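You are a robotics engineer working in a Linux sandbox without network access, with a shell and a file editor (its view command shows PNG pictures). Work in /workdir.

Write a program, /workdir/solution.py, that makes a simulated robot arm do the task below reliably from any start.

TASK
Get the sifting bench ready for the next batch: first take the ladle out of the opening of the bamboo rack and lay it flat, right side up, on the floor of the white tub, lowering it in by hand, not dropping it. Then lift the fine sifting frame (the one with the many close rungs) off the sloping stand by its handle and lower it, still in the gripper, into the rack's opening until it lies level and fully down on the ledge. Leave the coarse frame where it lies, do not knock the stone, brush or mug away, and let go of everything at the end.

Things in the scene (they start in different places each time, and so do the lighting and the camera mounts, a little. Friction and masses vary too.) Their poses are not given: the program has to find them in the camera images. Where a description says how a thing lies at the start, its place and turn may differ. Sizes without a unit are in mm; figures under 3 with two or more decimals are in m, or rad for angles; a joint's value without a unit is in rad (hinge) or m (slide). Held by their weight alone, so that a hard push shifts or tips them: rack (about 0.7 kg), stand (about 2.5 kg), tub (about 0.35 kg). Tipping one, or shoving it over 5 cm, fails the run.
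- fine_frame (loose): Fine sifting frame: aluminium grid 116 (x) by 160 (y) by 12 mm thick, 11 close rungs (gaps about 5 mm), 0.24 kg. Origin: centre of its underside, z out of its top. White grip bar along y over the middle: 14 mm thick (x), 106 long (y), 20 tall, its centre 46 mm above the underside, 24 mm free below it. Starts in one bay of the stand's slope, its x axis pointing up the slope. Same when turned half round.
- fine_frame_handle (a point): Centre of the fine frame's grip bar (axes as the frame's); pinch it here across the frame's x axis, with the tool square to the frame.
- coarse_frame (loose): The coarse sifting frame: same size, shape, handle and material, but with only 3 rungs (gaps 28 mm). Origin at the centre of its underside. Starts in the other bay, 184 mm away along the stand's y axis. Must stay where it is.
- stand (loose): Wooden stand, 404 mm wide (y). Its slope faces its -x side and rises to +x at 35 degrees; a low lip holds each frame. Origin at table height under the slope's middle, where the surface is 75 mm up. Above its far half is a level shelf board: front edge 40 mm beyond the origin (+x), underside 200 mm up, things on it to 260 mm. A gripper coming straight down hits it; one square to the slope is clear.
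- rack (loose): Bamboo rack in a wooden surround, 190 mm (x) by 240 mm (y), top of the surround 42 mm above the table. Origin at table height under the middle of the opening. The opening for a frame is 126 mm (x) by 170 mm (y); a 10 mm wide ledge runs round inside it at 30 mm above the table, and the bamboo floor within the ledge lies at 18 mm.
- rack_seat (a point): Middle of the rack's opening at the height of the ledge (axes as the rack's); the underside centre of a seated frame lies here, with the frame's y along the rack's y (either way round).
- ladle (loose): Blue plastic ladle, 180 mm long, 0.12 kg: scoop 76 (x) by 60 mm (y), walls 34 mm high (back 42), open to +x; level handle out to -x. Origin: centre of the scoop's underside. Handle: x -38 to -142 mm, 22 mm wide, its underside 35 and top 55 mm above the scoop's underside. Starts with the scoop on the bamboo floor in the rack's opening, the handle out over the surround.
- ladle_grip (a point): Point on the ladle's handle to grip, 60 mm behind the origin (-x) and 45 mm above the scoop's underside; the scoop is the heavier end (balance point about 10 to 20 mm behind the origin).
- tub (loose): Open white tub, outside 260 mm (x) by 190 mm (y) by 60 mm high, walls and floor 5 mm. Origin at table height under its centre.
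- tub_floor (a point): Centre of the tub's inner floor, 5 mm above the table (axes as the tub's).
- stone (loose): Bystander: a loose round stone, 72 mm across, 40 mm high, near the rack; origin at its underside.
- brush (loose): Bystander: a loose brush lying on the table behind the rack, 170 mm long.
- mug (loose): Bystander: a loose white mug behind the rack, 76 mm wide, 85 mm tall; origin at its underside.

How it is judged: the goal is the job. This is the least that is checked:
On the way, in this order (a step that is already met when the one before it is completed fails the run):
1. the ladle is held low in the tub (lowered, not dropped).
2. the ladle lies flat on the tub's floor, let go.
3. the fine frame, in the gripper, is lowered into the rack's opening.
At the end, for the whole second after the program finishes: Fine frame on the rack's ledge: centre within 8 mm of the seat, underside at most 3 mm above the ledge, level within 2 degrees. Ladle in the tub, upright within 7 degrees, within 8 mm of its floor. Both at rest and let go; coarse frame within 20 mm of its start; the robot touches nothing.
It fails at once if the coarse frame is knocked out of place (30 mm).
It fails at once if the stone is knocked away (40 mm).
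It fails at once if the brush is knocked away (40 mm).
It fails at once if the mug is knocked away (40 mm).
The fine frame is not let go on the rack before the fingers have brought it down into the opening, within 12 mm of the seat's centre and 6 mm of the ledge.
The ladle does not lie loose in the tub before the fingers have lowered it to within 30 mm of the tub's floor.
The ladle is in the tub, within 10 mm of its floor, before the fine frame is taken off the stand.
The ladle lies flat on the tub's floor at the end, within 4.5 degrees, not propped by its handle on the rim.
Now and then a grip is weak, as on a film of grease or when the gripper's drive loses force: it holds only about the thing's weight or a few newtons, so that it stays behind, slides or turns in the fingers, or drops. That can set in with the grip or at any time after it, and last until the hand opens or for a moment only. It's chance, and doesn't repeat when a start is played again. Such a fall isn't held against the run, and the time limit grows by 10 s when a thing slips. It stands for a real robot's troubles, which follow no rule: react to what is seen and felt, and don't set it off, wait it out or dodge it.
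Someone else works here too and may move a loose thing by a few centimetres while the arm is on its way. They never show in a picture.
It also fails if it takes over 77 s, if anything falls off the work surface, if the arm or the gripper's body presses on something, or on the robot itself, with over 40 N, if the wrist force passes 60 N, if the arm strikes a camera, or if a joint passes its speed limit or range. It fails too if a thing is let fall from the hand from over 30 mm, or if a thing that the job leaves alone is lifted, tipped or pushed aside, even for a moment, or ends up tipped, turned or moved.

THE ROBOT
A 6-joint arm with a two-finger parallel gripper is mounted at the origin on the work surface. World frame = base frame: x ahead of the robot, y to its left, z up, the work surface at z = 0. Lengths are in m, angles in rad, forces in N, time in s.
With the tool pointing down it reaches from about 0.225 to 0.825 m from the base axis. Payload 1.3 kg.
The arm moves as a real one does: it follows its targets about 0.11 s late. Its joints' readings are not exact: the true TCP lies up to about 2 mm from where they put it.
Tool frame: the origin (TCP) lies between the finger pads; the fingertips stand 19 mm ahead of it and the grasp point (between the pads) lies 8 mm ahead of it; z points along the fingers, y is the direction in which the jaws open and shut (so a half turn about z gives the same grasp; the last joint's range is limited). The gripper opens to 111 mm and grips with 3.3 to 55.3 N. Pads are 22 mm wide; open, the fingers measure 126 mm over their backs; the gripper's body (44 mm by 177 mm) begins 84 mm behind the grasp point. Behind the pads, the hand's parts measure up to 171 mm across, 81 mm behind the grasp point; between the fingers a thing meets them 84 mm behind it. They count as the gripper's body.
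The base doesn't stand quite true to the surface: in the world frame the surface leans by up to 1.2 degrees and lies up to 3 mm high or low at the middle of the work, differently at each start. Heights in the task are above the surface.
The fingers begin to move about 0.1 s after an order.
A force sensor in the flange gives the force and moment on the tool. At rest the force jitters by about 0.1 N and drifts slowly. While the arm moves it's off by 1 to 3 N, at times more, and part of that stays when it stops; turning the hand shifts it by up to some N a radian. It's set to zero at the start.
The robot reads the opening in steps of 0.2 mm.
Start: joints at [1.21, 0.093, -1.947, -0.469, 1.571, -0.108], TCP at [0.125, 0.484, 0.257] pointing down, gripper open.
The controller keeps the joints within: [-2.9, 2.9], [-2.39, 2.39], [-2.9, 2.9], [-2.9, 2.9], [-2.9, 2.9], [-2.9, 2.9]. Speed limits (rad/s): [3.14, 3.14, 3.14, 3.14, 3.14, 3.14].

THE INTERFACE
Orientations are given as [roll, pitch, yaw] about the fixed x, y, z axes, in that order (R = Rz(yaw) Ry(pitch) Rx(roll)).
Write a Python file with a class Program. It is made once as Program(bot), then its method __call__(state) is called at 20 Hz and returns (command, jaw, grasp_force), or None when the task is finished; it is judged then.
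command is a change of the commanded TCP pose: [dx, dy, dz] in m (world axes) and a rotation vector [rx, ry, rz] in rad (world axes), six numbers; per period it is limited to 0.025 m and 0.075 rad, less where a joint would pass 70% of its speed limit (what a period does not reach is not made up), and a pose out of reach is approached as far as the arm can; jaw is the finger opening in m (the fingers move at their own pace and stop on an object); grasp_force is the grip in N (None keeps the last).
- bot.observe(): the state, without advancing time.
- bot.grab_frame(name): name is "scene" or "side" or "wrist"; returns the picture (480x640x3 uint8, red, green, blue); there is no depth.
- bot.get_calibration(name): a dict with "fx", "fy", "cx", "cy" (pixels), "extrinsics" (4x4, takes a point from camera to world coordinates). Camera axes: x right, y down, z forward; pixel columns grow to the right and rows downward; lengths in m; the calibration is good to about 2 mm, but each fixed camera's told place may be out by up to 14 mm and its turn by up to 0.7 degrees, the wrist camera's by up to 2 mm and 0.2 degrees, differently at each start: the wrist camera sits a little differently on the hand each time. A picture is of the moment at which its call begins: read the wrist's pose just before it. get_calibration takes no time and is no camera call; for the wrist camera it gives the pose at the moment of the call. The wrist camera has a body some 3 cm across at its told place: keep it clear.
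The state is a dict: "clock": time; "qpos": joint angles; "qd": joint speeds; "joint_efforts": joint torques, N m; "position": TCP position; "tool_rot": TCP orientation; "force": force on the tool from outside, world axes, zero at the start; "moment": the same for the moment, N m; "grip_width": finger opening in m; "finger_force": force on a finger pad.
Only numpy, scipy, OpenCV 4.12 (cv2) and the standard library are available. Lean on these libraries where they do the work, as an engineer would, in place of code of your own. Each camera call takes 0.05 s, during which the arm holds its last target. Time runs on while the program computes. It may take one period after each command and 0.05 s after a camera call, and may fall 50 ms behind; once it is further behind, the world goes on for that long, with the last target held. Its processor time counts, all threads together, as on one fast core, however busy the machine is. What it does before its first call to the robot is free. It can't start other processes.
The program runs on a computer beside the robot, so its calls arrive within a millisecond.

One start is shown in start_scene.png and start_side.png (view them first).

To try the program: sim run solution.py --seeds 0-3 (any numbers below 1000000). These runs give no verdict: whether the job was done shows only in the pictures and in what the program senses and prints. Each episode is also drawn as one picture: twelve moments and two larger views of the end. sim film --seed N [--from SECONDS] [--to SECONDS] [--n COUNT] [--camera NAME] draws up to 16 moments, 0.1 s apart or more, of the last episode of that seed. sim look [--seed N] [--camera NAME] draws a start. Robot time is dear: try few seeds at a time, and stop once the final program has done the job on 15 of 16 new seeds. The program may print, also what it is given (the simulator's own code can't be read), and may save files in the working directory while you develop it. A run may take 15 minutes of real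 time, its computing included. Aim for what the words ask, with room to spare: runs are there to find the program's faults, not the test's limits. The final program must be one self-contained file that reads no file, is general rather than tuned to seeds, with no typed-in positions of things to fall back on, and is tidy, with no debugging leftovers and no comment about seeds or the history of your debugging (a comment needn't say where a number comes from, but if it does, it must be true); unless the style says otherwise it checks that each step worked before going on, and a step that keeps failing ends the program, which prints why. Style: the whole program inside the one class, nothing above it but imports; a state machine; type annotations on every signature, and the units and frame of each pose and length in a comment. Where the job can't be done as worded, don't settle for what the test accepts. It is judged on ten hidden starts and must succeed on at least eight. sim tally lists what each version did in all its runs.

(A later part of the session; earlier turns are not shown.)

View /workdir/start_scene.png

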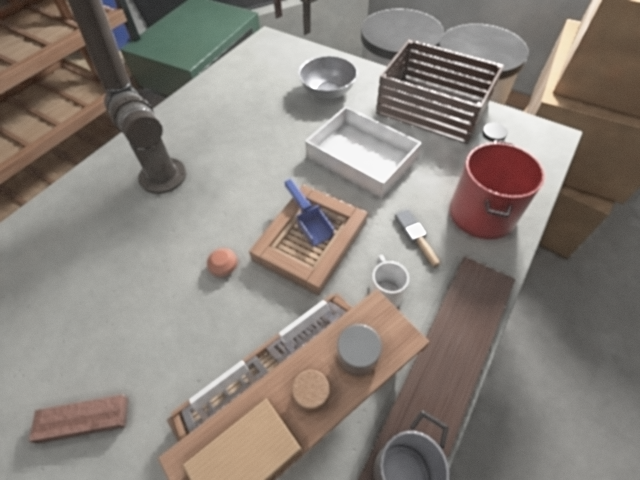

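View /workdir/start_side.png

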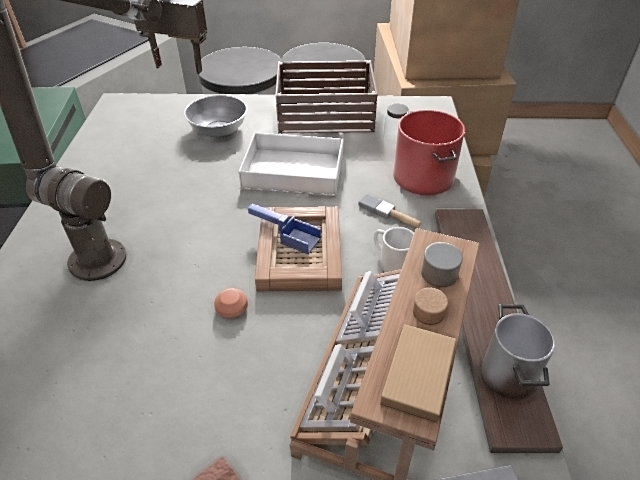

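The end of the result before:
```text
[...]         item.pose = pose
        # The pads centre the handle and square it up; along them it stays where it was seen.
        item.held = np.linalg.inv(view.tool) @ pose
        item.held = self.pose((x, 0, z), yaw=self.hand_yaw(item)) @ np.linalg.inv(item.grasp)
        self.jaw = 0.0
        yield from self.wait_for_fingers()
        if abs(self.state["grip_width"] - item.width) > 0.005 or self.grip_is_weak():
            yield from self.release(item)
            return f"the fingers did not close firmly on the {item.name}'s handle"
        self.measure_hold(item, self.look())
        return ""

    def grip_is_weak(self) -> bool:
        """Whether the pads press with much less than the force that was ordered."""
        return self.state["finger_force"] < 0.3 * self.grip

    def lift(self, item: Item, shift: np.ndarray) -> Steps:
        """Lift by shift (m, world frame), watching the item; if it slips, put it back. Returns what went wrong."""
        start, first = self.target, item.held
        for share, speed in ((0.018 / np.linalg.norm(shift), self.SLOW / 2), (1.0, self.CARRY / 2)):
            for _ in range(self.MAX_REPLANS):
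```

```bash
cd /workdir && cat > dev/mont.py <<'E'
import sys,glob,cv2,numpy as np
ims=[]
for s in sys.argv[1:]:
    f=sorted(glob.glob(f'pics/film_*_{s}.png'),key=lambda p:int(p.split('_')[1]))[-1]
    im=cv2.imread(f)[675:].copy()
    cv2.putText(im,s,(10,60),0,1.2,(0,0,255),3)
    ims.append(im)
cv2.imwrite('m.png',np.vstack(ims))
E
python3 dev/mont.py 100 101 102 103; cp m.png m1.png; python3 dev/mont.py 104 105 106 107; cp m.png m2.png
```

View /workdir/m1.png

View /workdir/m2.png

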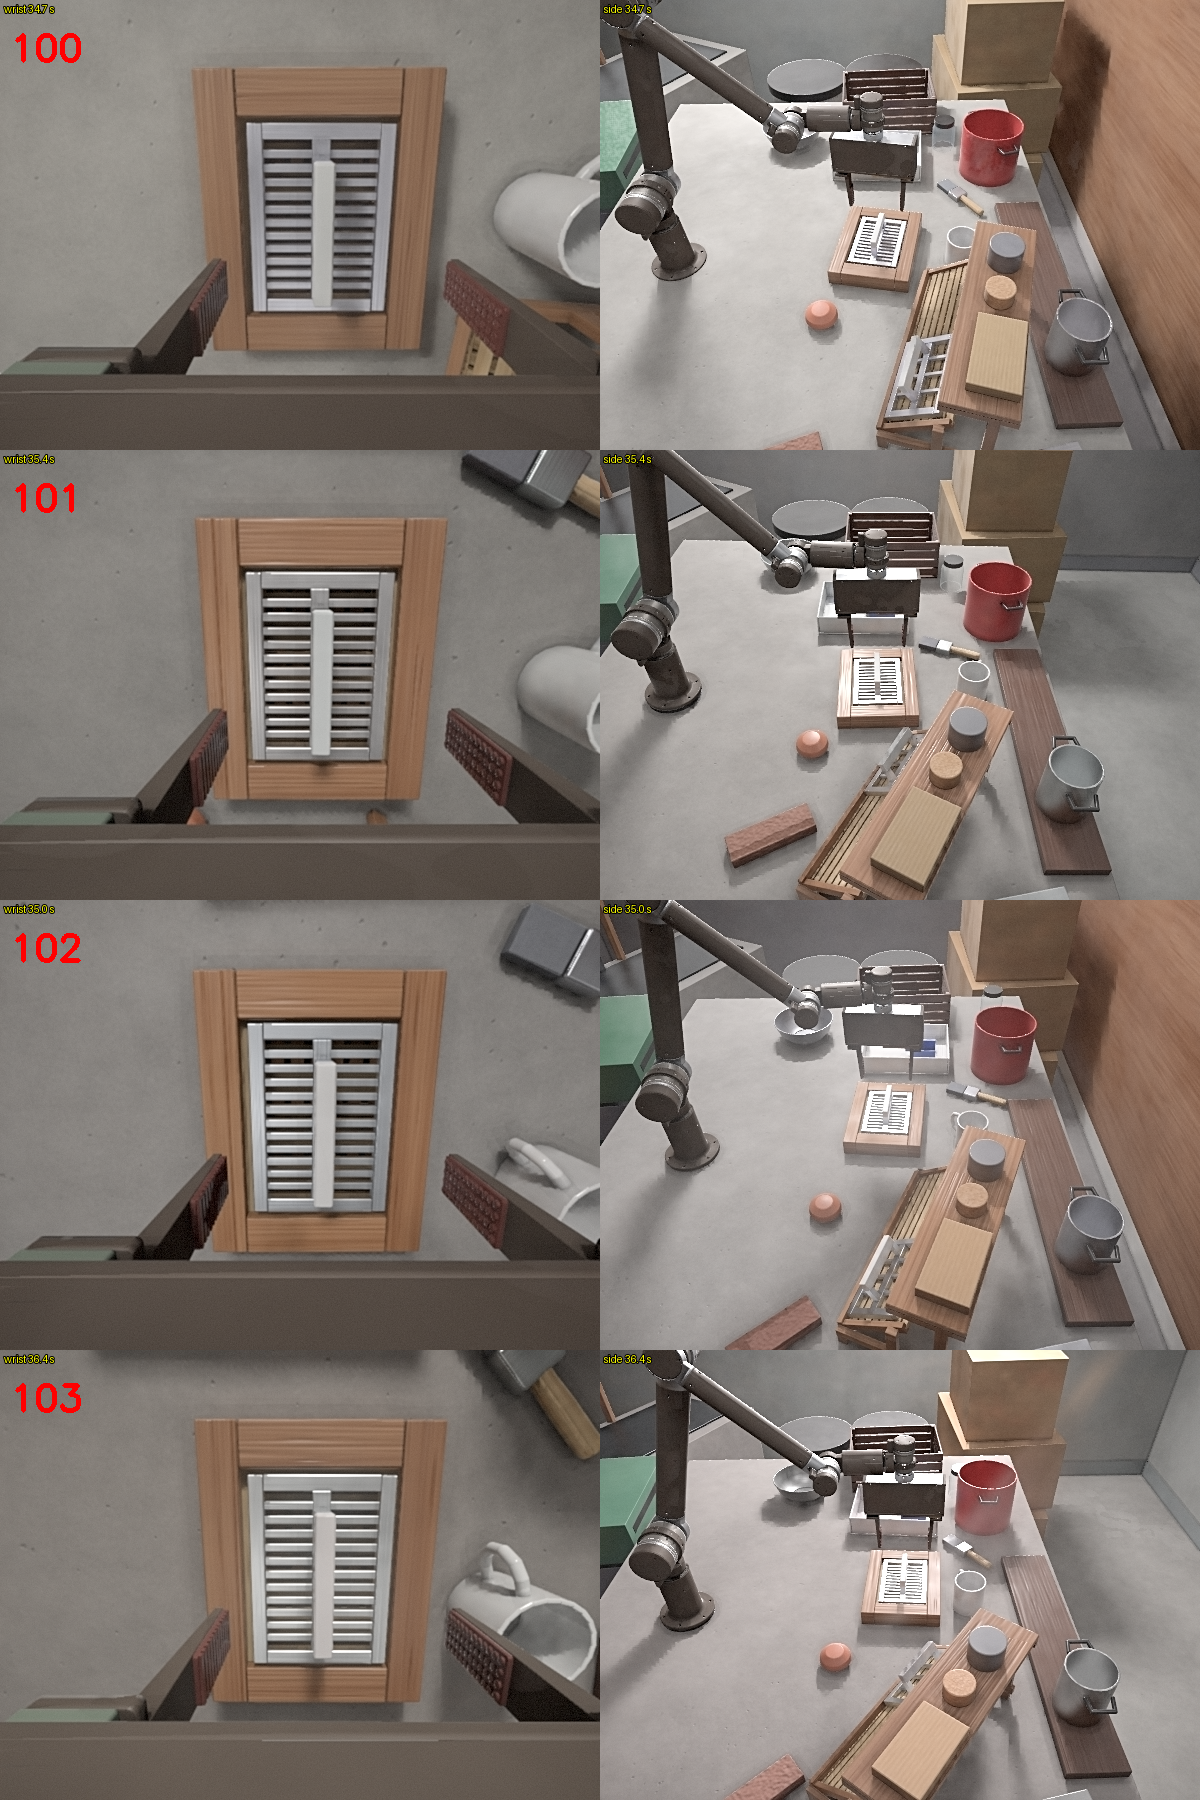

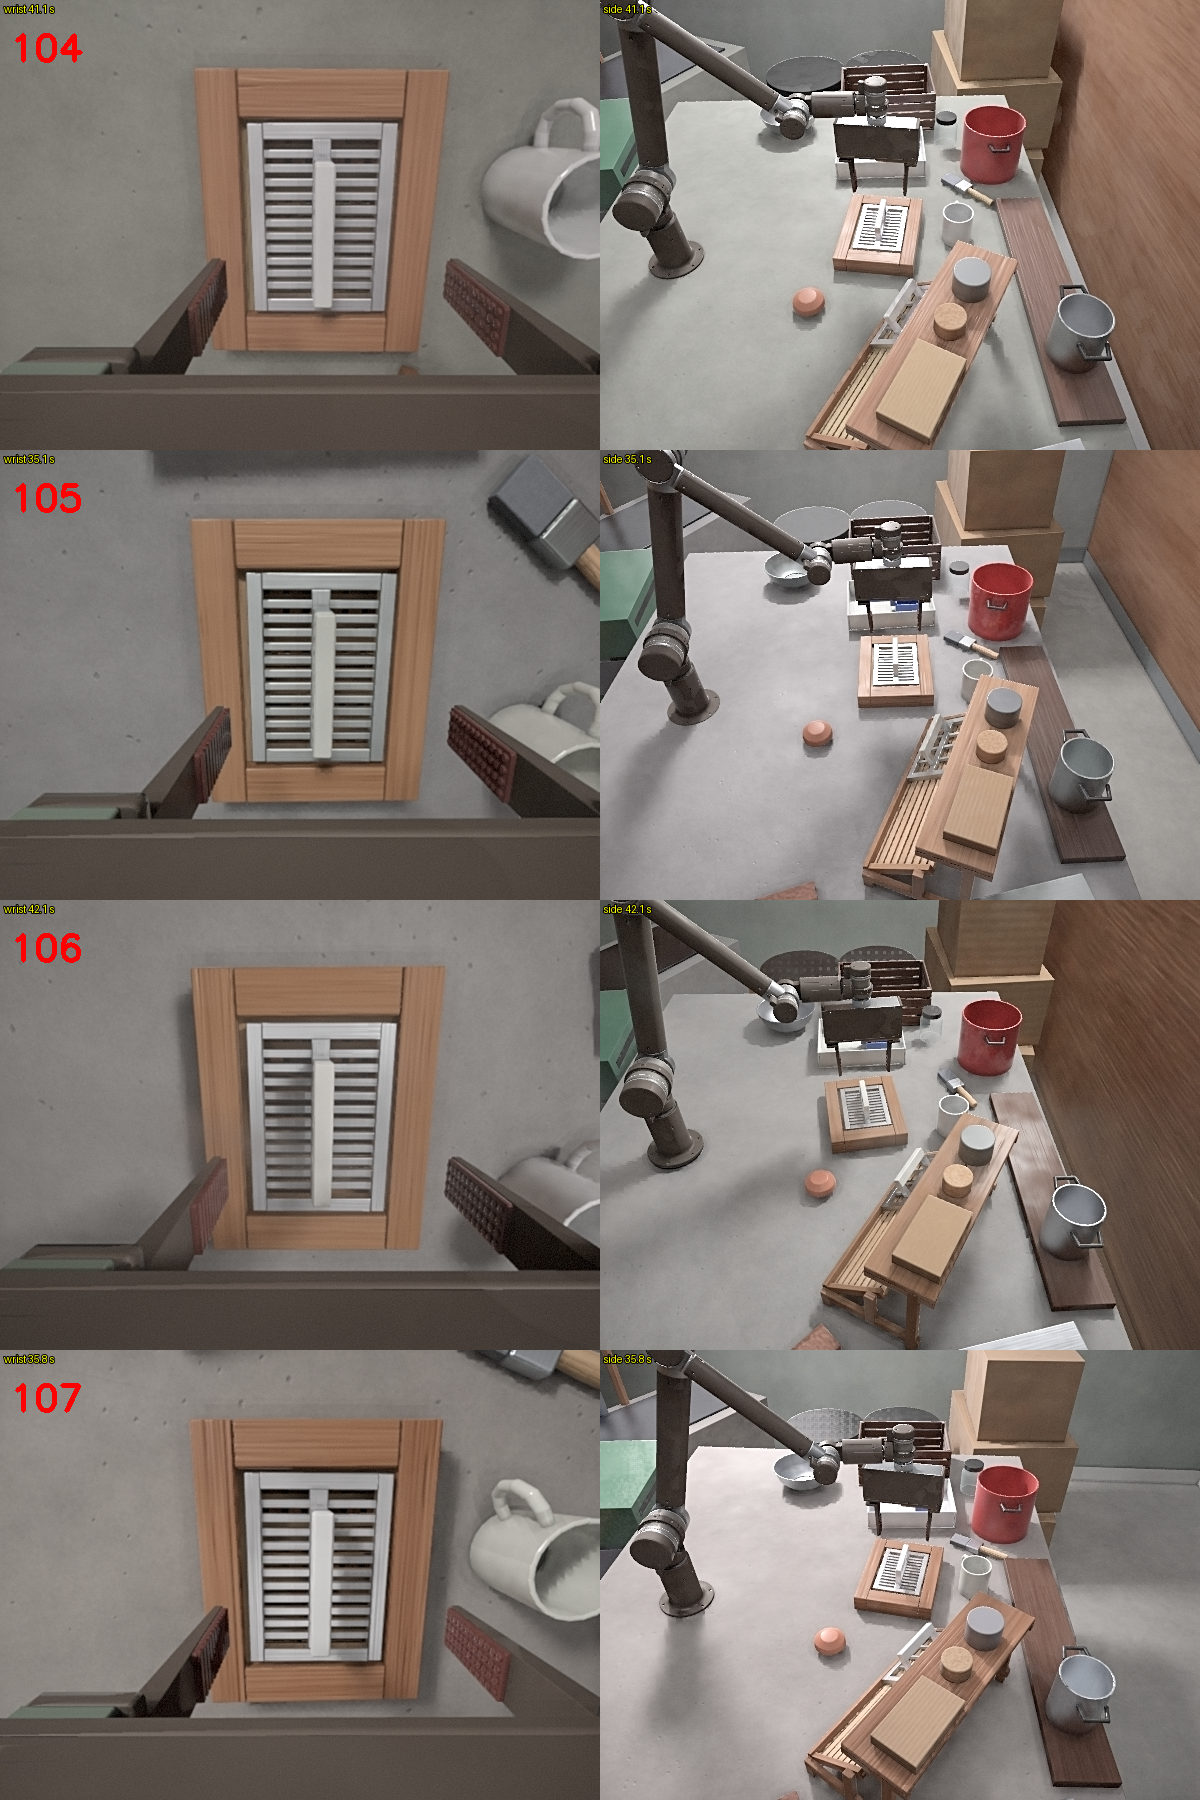

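```bash
cd /workdir && sim film --seed 104 --from 23.5 --to 31 --n 16 --camera side; sim film --seed 104 --from 14 --to 19 --n 8 --camera wrist
```

View /workdir/pics/film_66_104.png

```text
picture: /workdir/pics/part_1_104.png
picture: /workdir/pics/part_2_104.png
```

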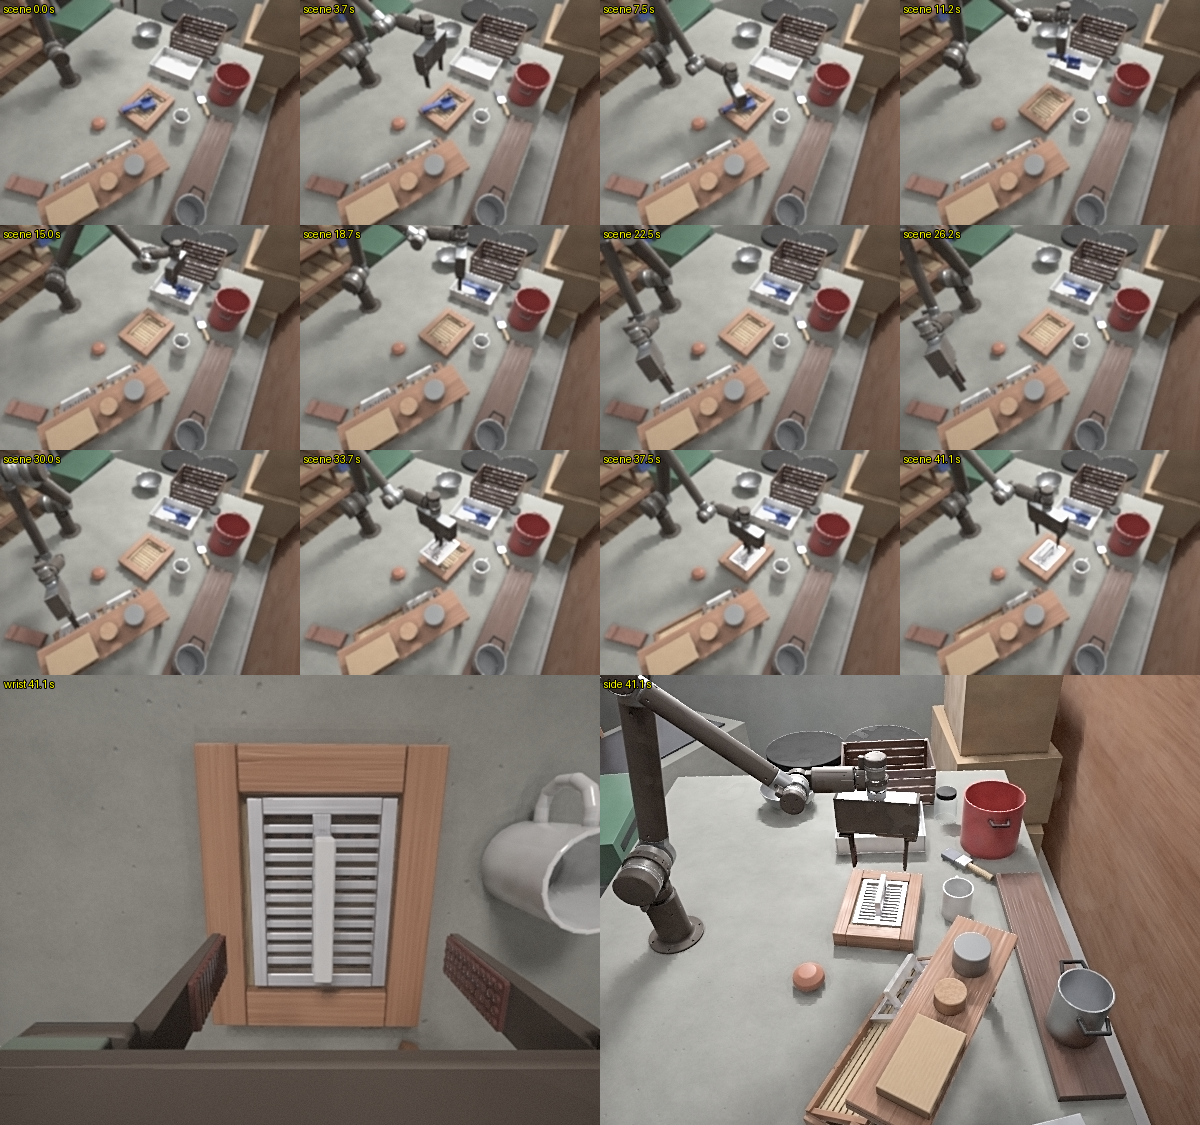

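View /workdir/pics/part_1_104.png

View /workdir/pics/part_2_104.png

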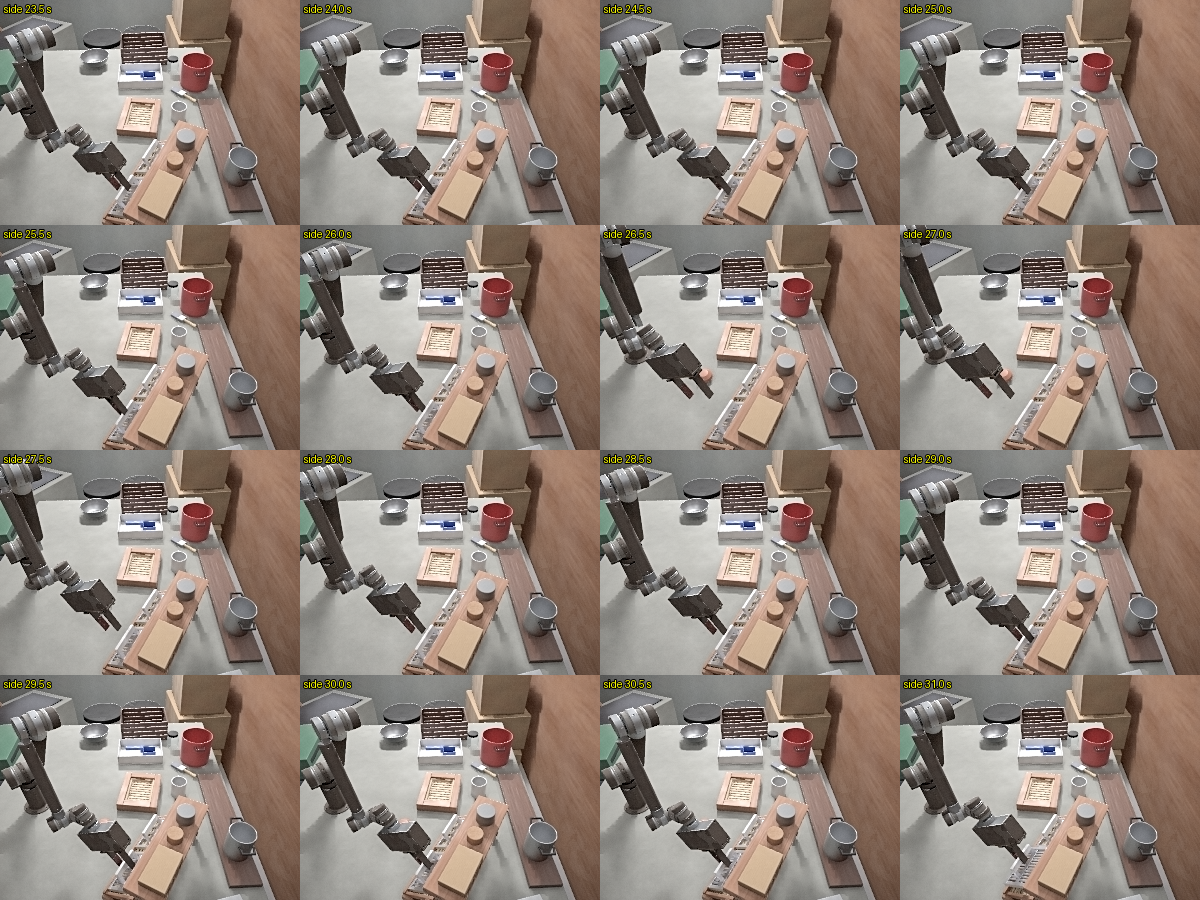

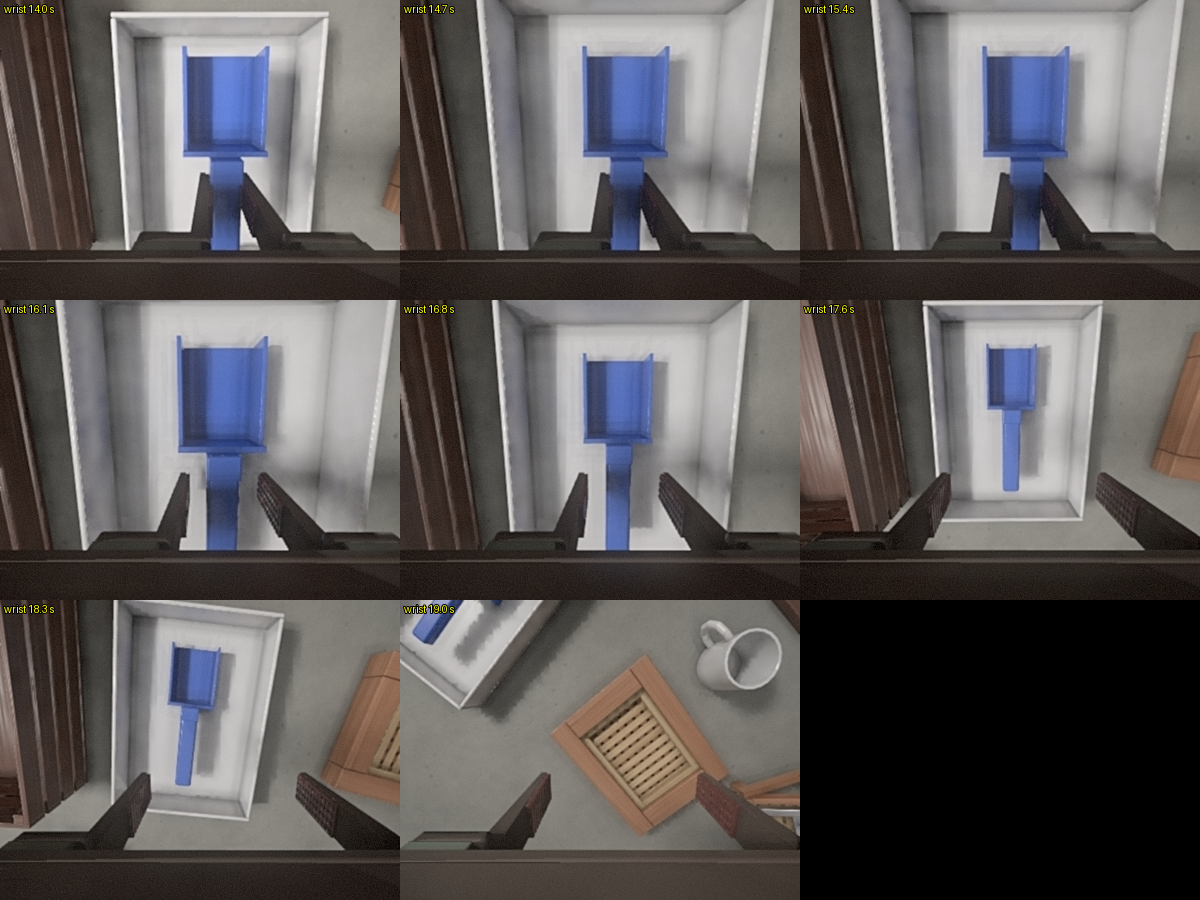

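```bash
cd /workdir && sim run solution.py --seeds 108-111 2>&1 | tail -40
```

```text
seed 108: ran (36.02 s, 3.02 s of it while the program computed)
  peaks (forces smoothed over 0.04 s; joint_speed as a share of its limit): {'wrist_N': 9.37, 'joint_speed': 0.62}; upsets: ['tub was moved 27 mm at 10.6 s']
  printed:
    Done after 34.4 s.
seed 109: ran (35.68 s, 3.23 s of it while the program computed)
  peaks (forces smoothed over 0.04 s; joint_speed as a share of its limit): {'wrist_N': 5.59, 'joint_speed': 0.64}
  printed:
    Done after 34.0 s.
seed 110: ran (33.27 s, 2.92 s of it while the program computed)
  peaks (forces smoothed over 0.04 s; joint_speed as a share of its limit): {'wrist_N': 6.63, 'joint_speed': 0.68}
  printed:
    Done after 31.7 s.
seed 111: ran (35.09 s, 2.89 s of it while the program computed)
  peaks (forces smoothed over 0.04 s; joint_speed as a share of its limit): {'wrist_N': 6.46, 'joint_speed': 0.65}
  printed:
    Done after 33.5 s.
seed 108 drawn, picture: /workdir/pics/film_70_108.png
seed 109 drawn, picture: /workdir/pics/film_70_109.png
seed 110 drawn, picture: /workdir/pics/film_70_110.png
seed 111 drawn, picture: /workdir/pics/film_70_111.png
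4 run
```

```bash
cd /workdir && sim run solution.py --seeds 112-115 2>&1 | tail -40; python3 dev/mont.py 108 109 110 111; cp m.png m1.png; python3 dev/mont.py 112 113 114 115; cp m.png m2.png
```

View /workdir/m1.png

View /workdir/m2.png

```text
seed 112: ran (35.77 s, 2.92 s of it while the program computed)
  peaks (forces smoothed over 0.04 s; joint_speed as a share of its limit): {'wrist_N': 6.86, 'joint_speed': 0.63}
  printed:
    Done after 34.2 s.
seed 113: ran (39.54 s, 3.24 s of it while the program computed)
  peaks (forces smoothed over 0.04 s; joint_speed as a share of its limit): {'wrist_N': 8.42, 'joint_speed': 0.64}
  printed:
    24.8 s: the fine frame has slipped out of the fingers; going on with find_frame.
    Done after 37.9 s.
seed 114: ran (34.87 s, 2.62 s of it while the program computed)
  peaks (forces smoothed over 0.04 s; joint_speed as a share of its limit): {'wrist_N': 8.37, 'joint_speed': 0.63}
  printed:
    Done after 33.3 s.
seed 115: ran (40.61 s, 3.21 s of it while the program computed)
  peaks (forces smoothed over 0.04 s; joint_speed as a share of its limit): {'wrist_N': 7.19, 'joint_speed': 0.64}
  printed:
    9.4 s: the ladle did not come away firmly held and was put back; going on with find_ladle.
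    Done after 39.0 s.
seed 112 drawn, picture: /workdir/pics/film_74_112.png
seed 113 drawn, picture: /workdir/pics/film_74_113.png
seed 114 drawn, picture: /workdir/pics/film_74_114.png
seed 115 drawn, picture: /workdir/pics/film_74_115.png
4 run
```

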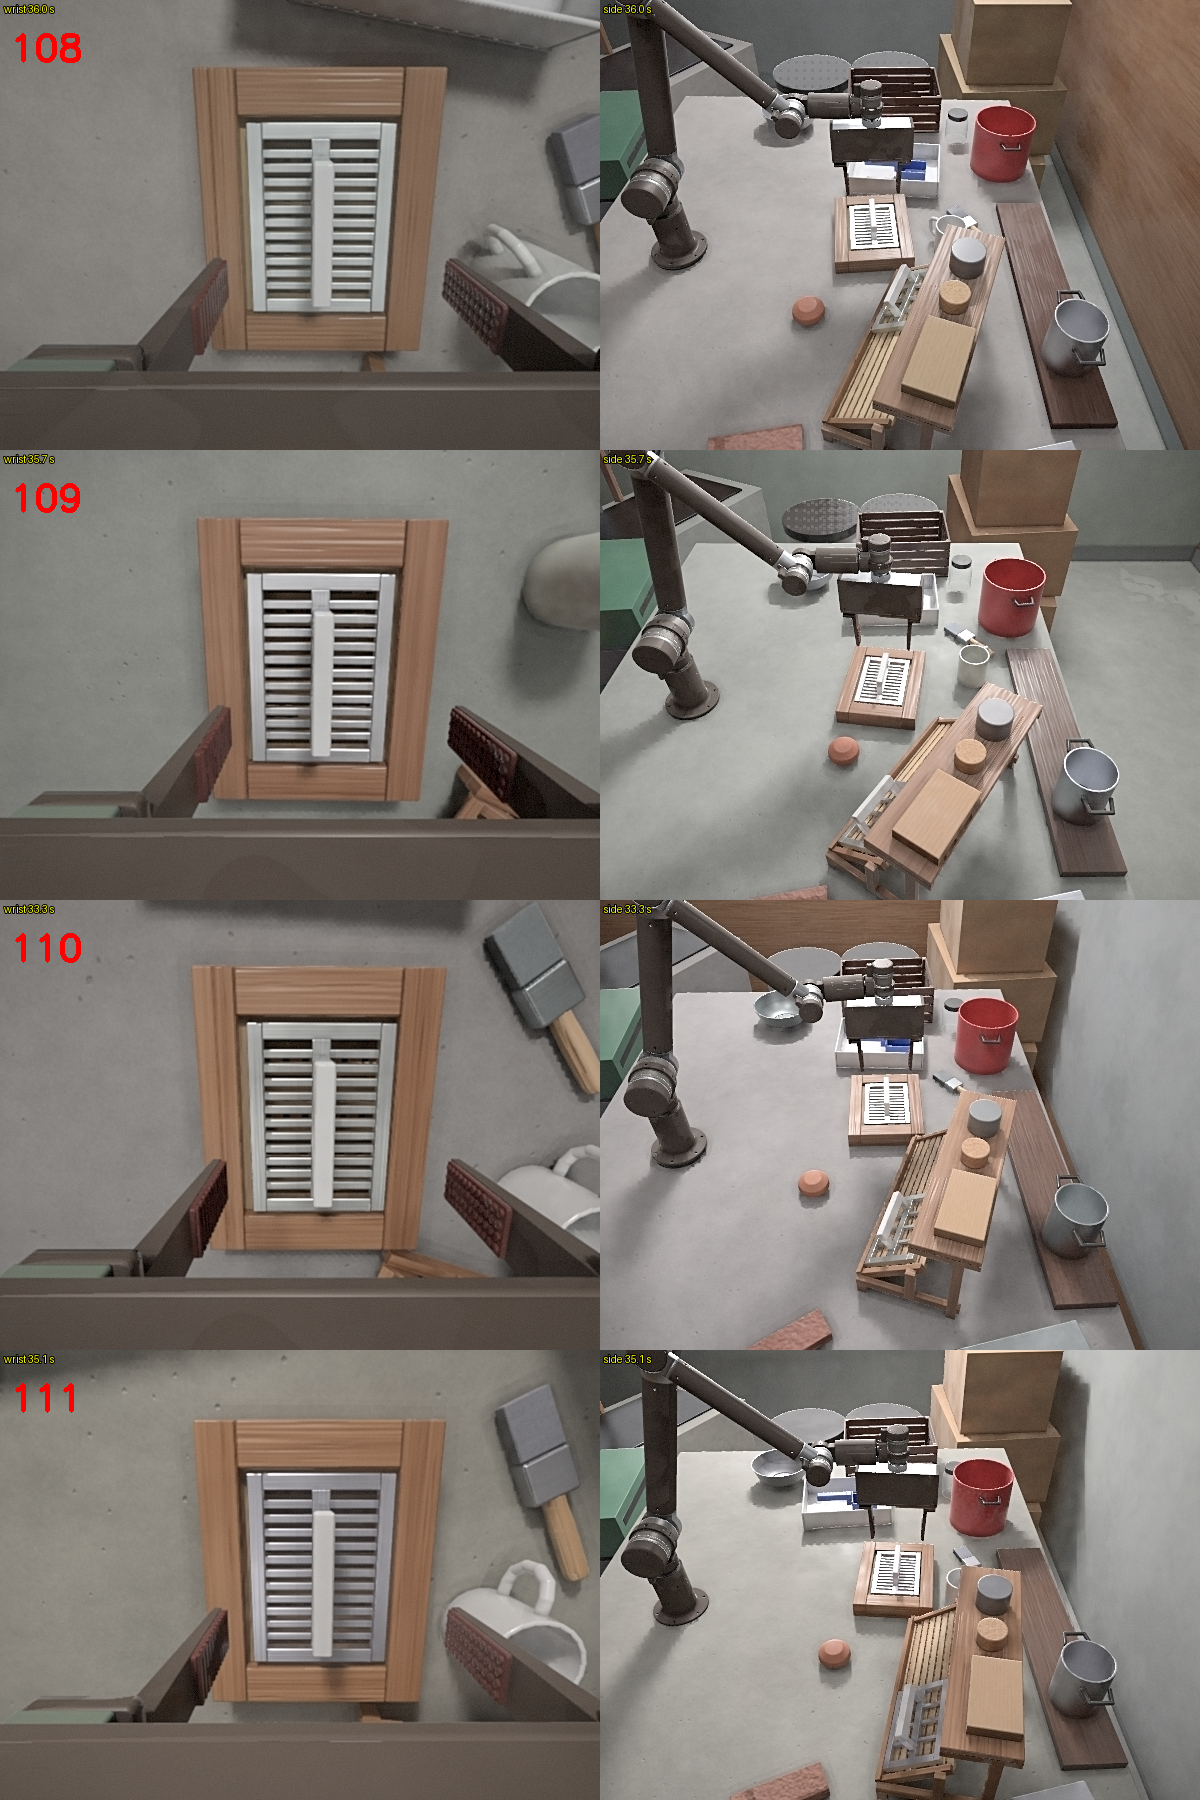

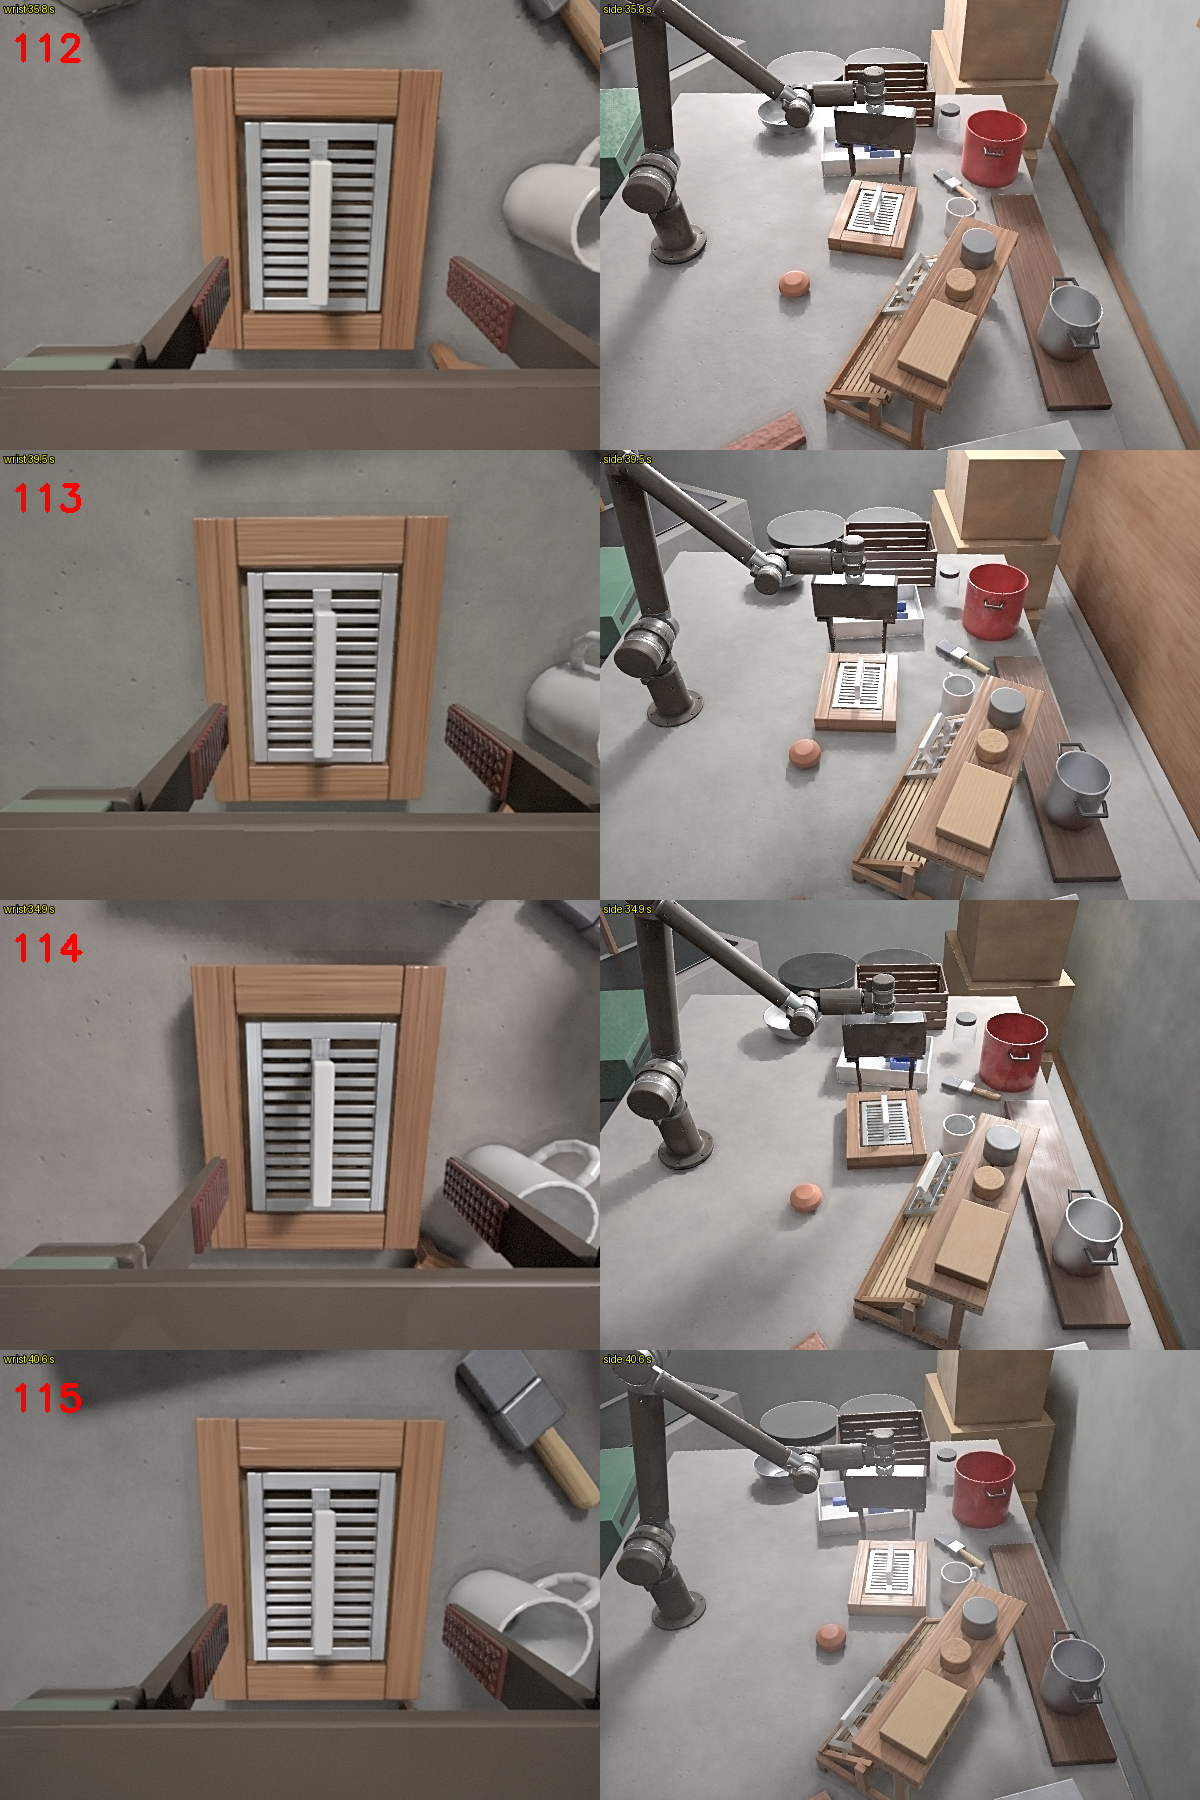

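```bash
cd /workdir && python3 - <<'E'
import glob,cv2,numpy as np
for name,seeds in (('m1.png',range(100,108)),('m2.png',range(108,116))):
    rows=[]
    for s in seeds:
        f=sorted(glob.glob(f'pics/film_*_{s}.png'),key=lambda p:int(p.split('_')[1]))[-1]
        im=cv2.imread(f)
        a=im[0:225,0:300][20:215,50:270]; b=im[450:675,600:900][20:215,50:270]
        t=cv2.resize(np.hstack([a,b]),None,fx=1.9,fy=1.9,interpolation=cv2.INTER_CUBIC)
        cv2.putText(t,str(s),(5,30),0,1,(0,0,255),2); rows.append(t)
    cv2.imwrite(name,np.vstack([np.hstack(rows[i:i+2]) for i in range(0,8,2)]))
E
sim film --seed 113 --from 22.5 --to 27 --n 12 --camera wrist; sim tally | tail -30; md5sum solution.py
```

View /workdir/m1.png

View /workdir/m2.png

```text
picture: /workdir/pics/part_3_113.png
versions 1-9: 37 runs
version 10, dev/dbg.py: 4 runs, on seeds 11-14; peak wrist force 6 N, highest fall 89 mm, largest shift of a thing to be left alone 0 mm
version 11, dev/dbg.py: 8 runs, on seeds 20-27; peak wrist force 10 N, highest fall 0 mm, largest shift of a thing to be left alone 0 mm
version 12, dev/dbg.py: 1 runs, on seeds 30; peak wrist force 8 N, highest fall 0 mm, largest shift of a thing to be left alone 0 mm
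version 13, dev/dbg.py: 1 runs, on seeds 31; peak wrist force 8 N, highest fall 0 mm, largest shift of a thing to be left alone 0 mm
version 14, dev/dbg.py: 1 runs, on seeds 32; peak wrist force 9 N, highest fall 63 mm, largest shift of a thing to be left alone 0 mm
version 15, dev/dbg.py: 1 runs, on seeds 30; peak wrist force 7 N, highest fall 27 mm, largest shift of a thing to be left alone 0 mm
version 16, dev/dbg.py: 1 runs, on seeds 31; peak wrist force 6 N, highest fall 47 mm, largest shift of a thing to be left alone 0 mm
version 17, dev/dbg.py: 1 runs, on seeds 33; peak wrist force 11 N, highest fall 80 mm, largest shift of a thing to be left alone 0 mm
version 18, dev/dbg.py: 1 runs, on seeds 31; peak wrist force 7 N, highest fall 37 mm, largest shift of a thing to be left alone 0 mm
version 19, dev/dbg.py: 1 runs, on seeds 34; peak wrist force 7 N, highest fall 42 mm, largest shift of a thing to be left alone 0 mm
version 20, dev/dbg.py: 1 runs, on seeds 35; peak wrist force 6 N, highest fall 71 mm, largest shift of a thing to be left alone 0 mm
version 21, solution.py as it stands: 16 runs, on seeds 100-115; peak wrist force 9 N, highest fall 0 mm, largest shift of a thing to be left alone 0 mm
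12a39da8e2568fb1fd25acfa7cd6c2e6  solution.py
```

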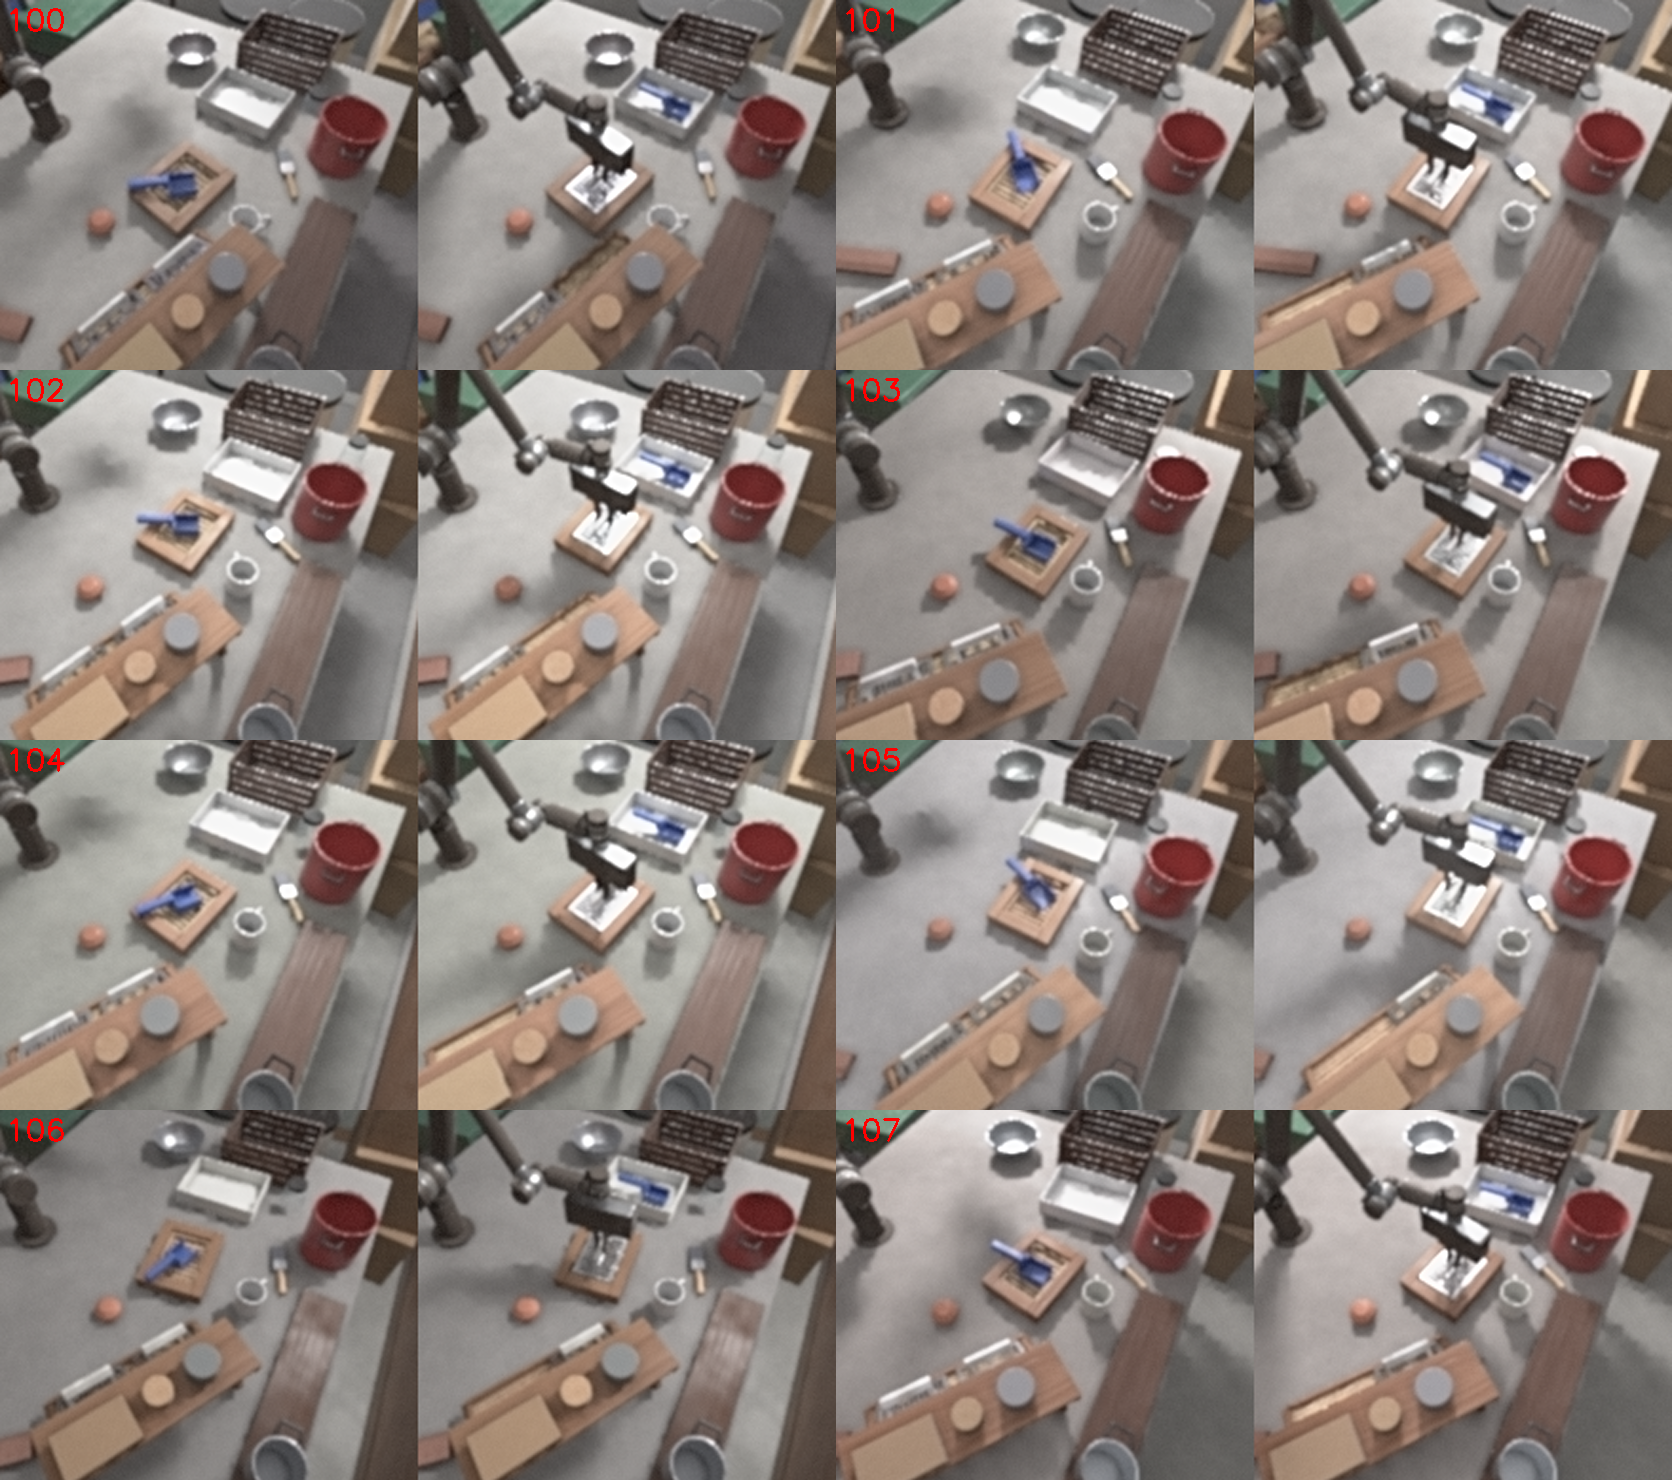

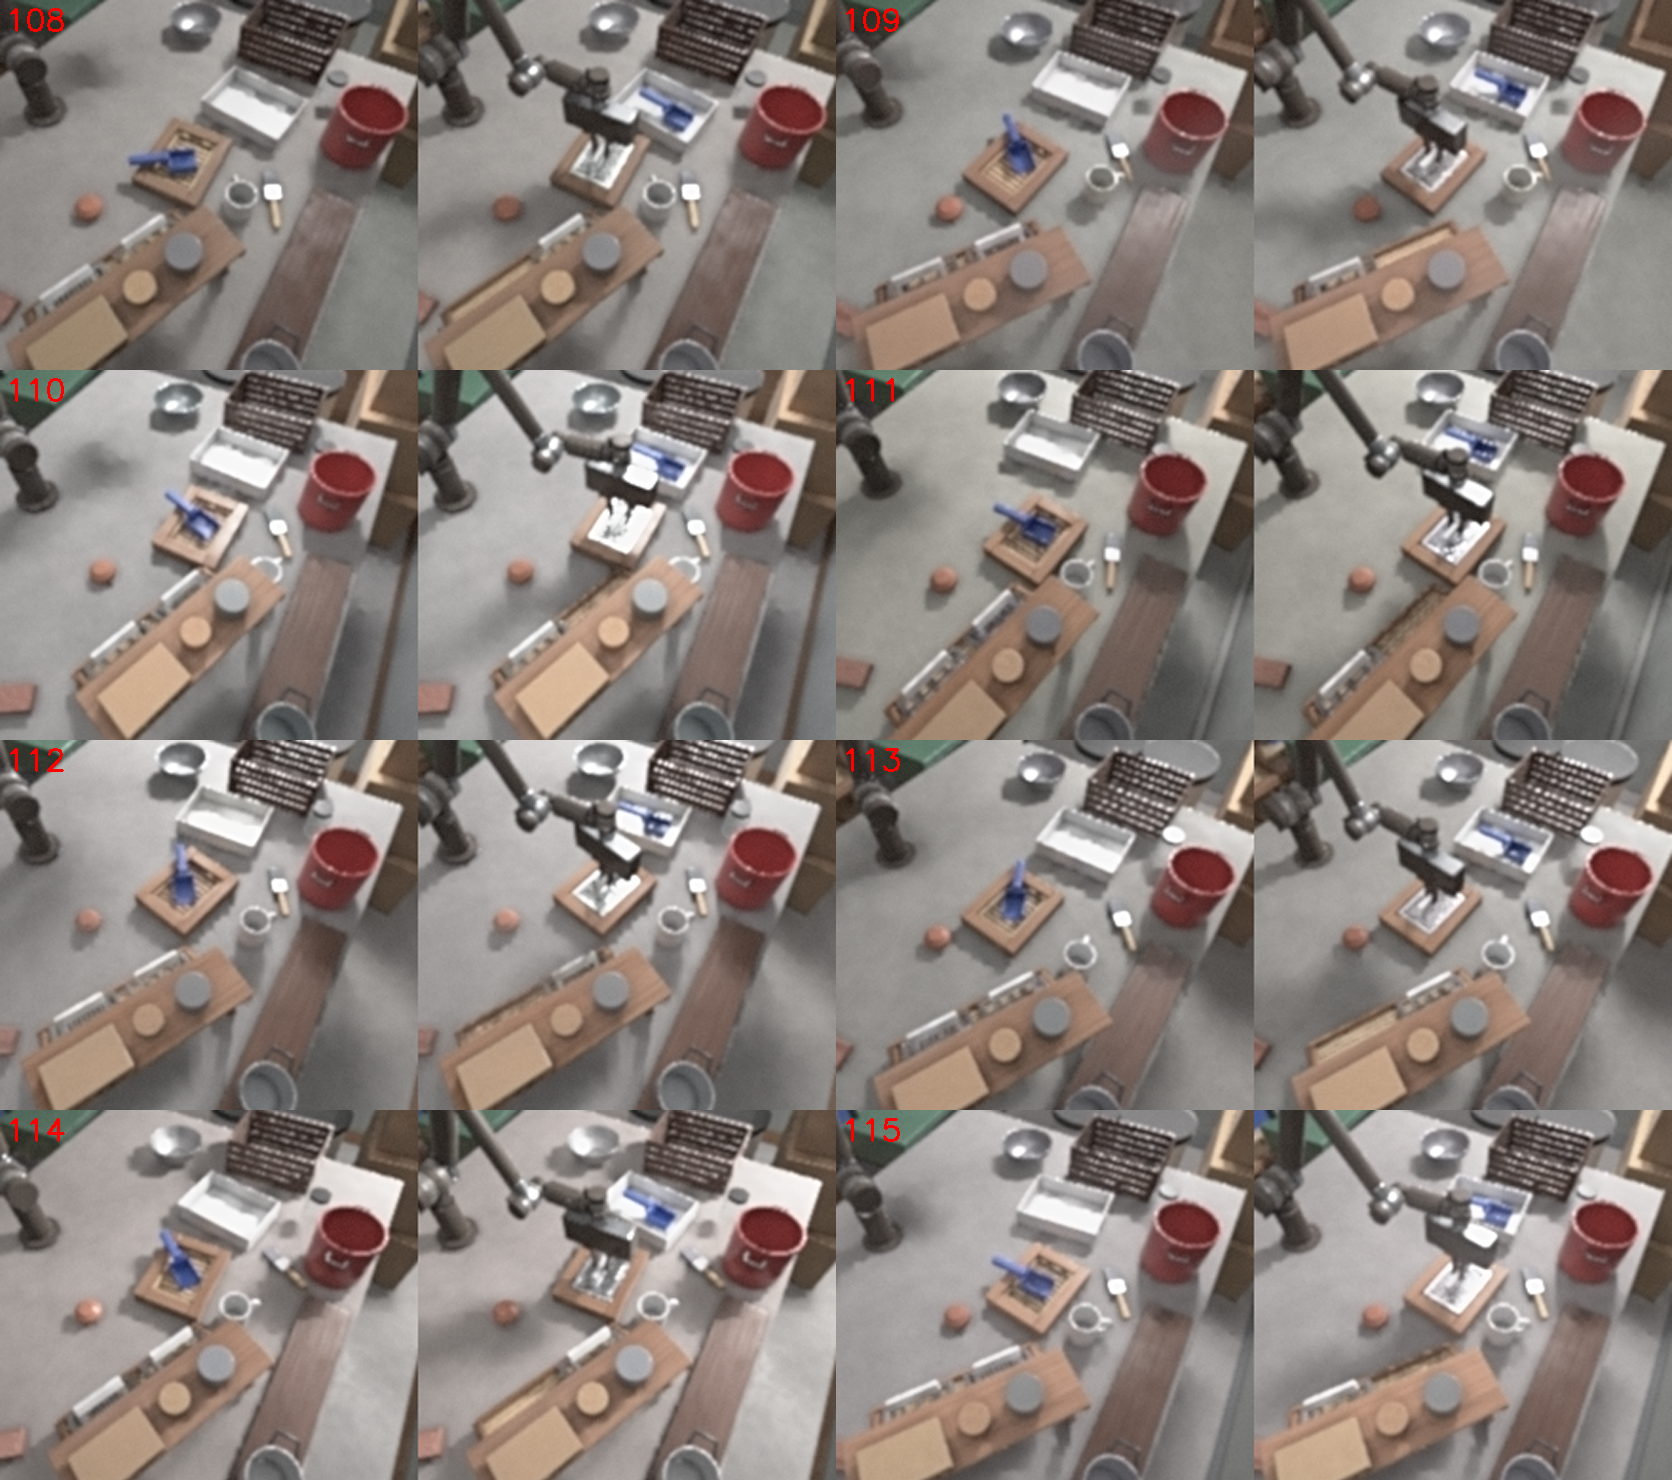

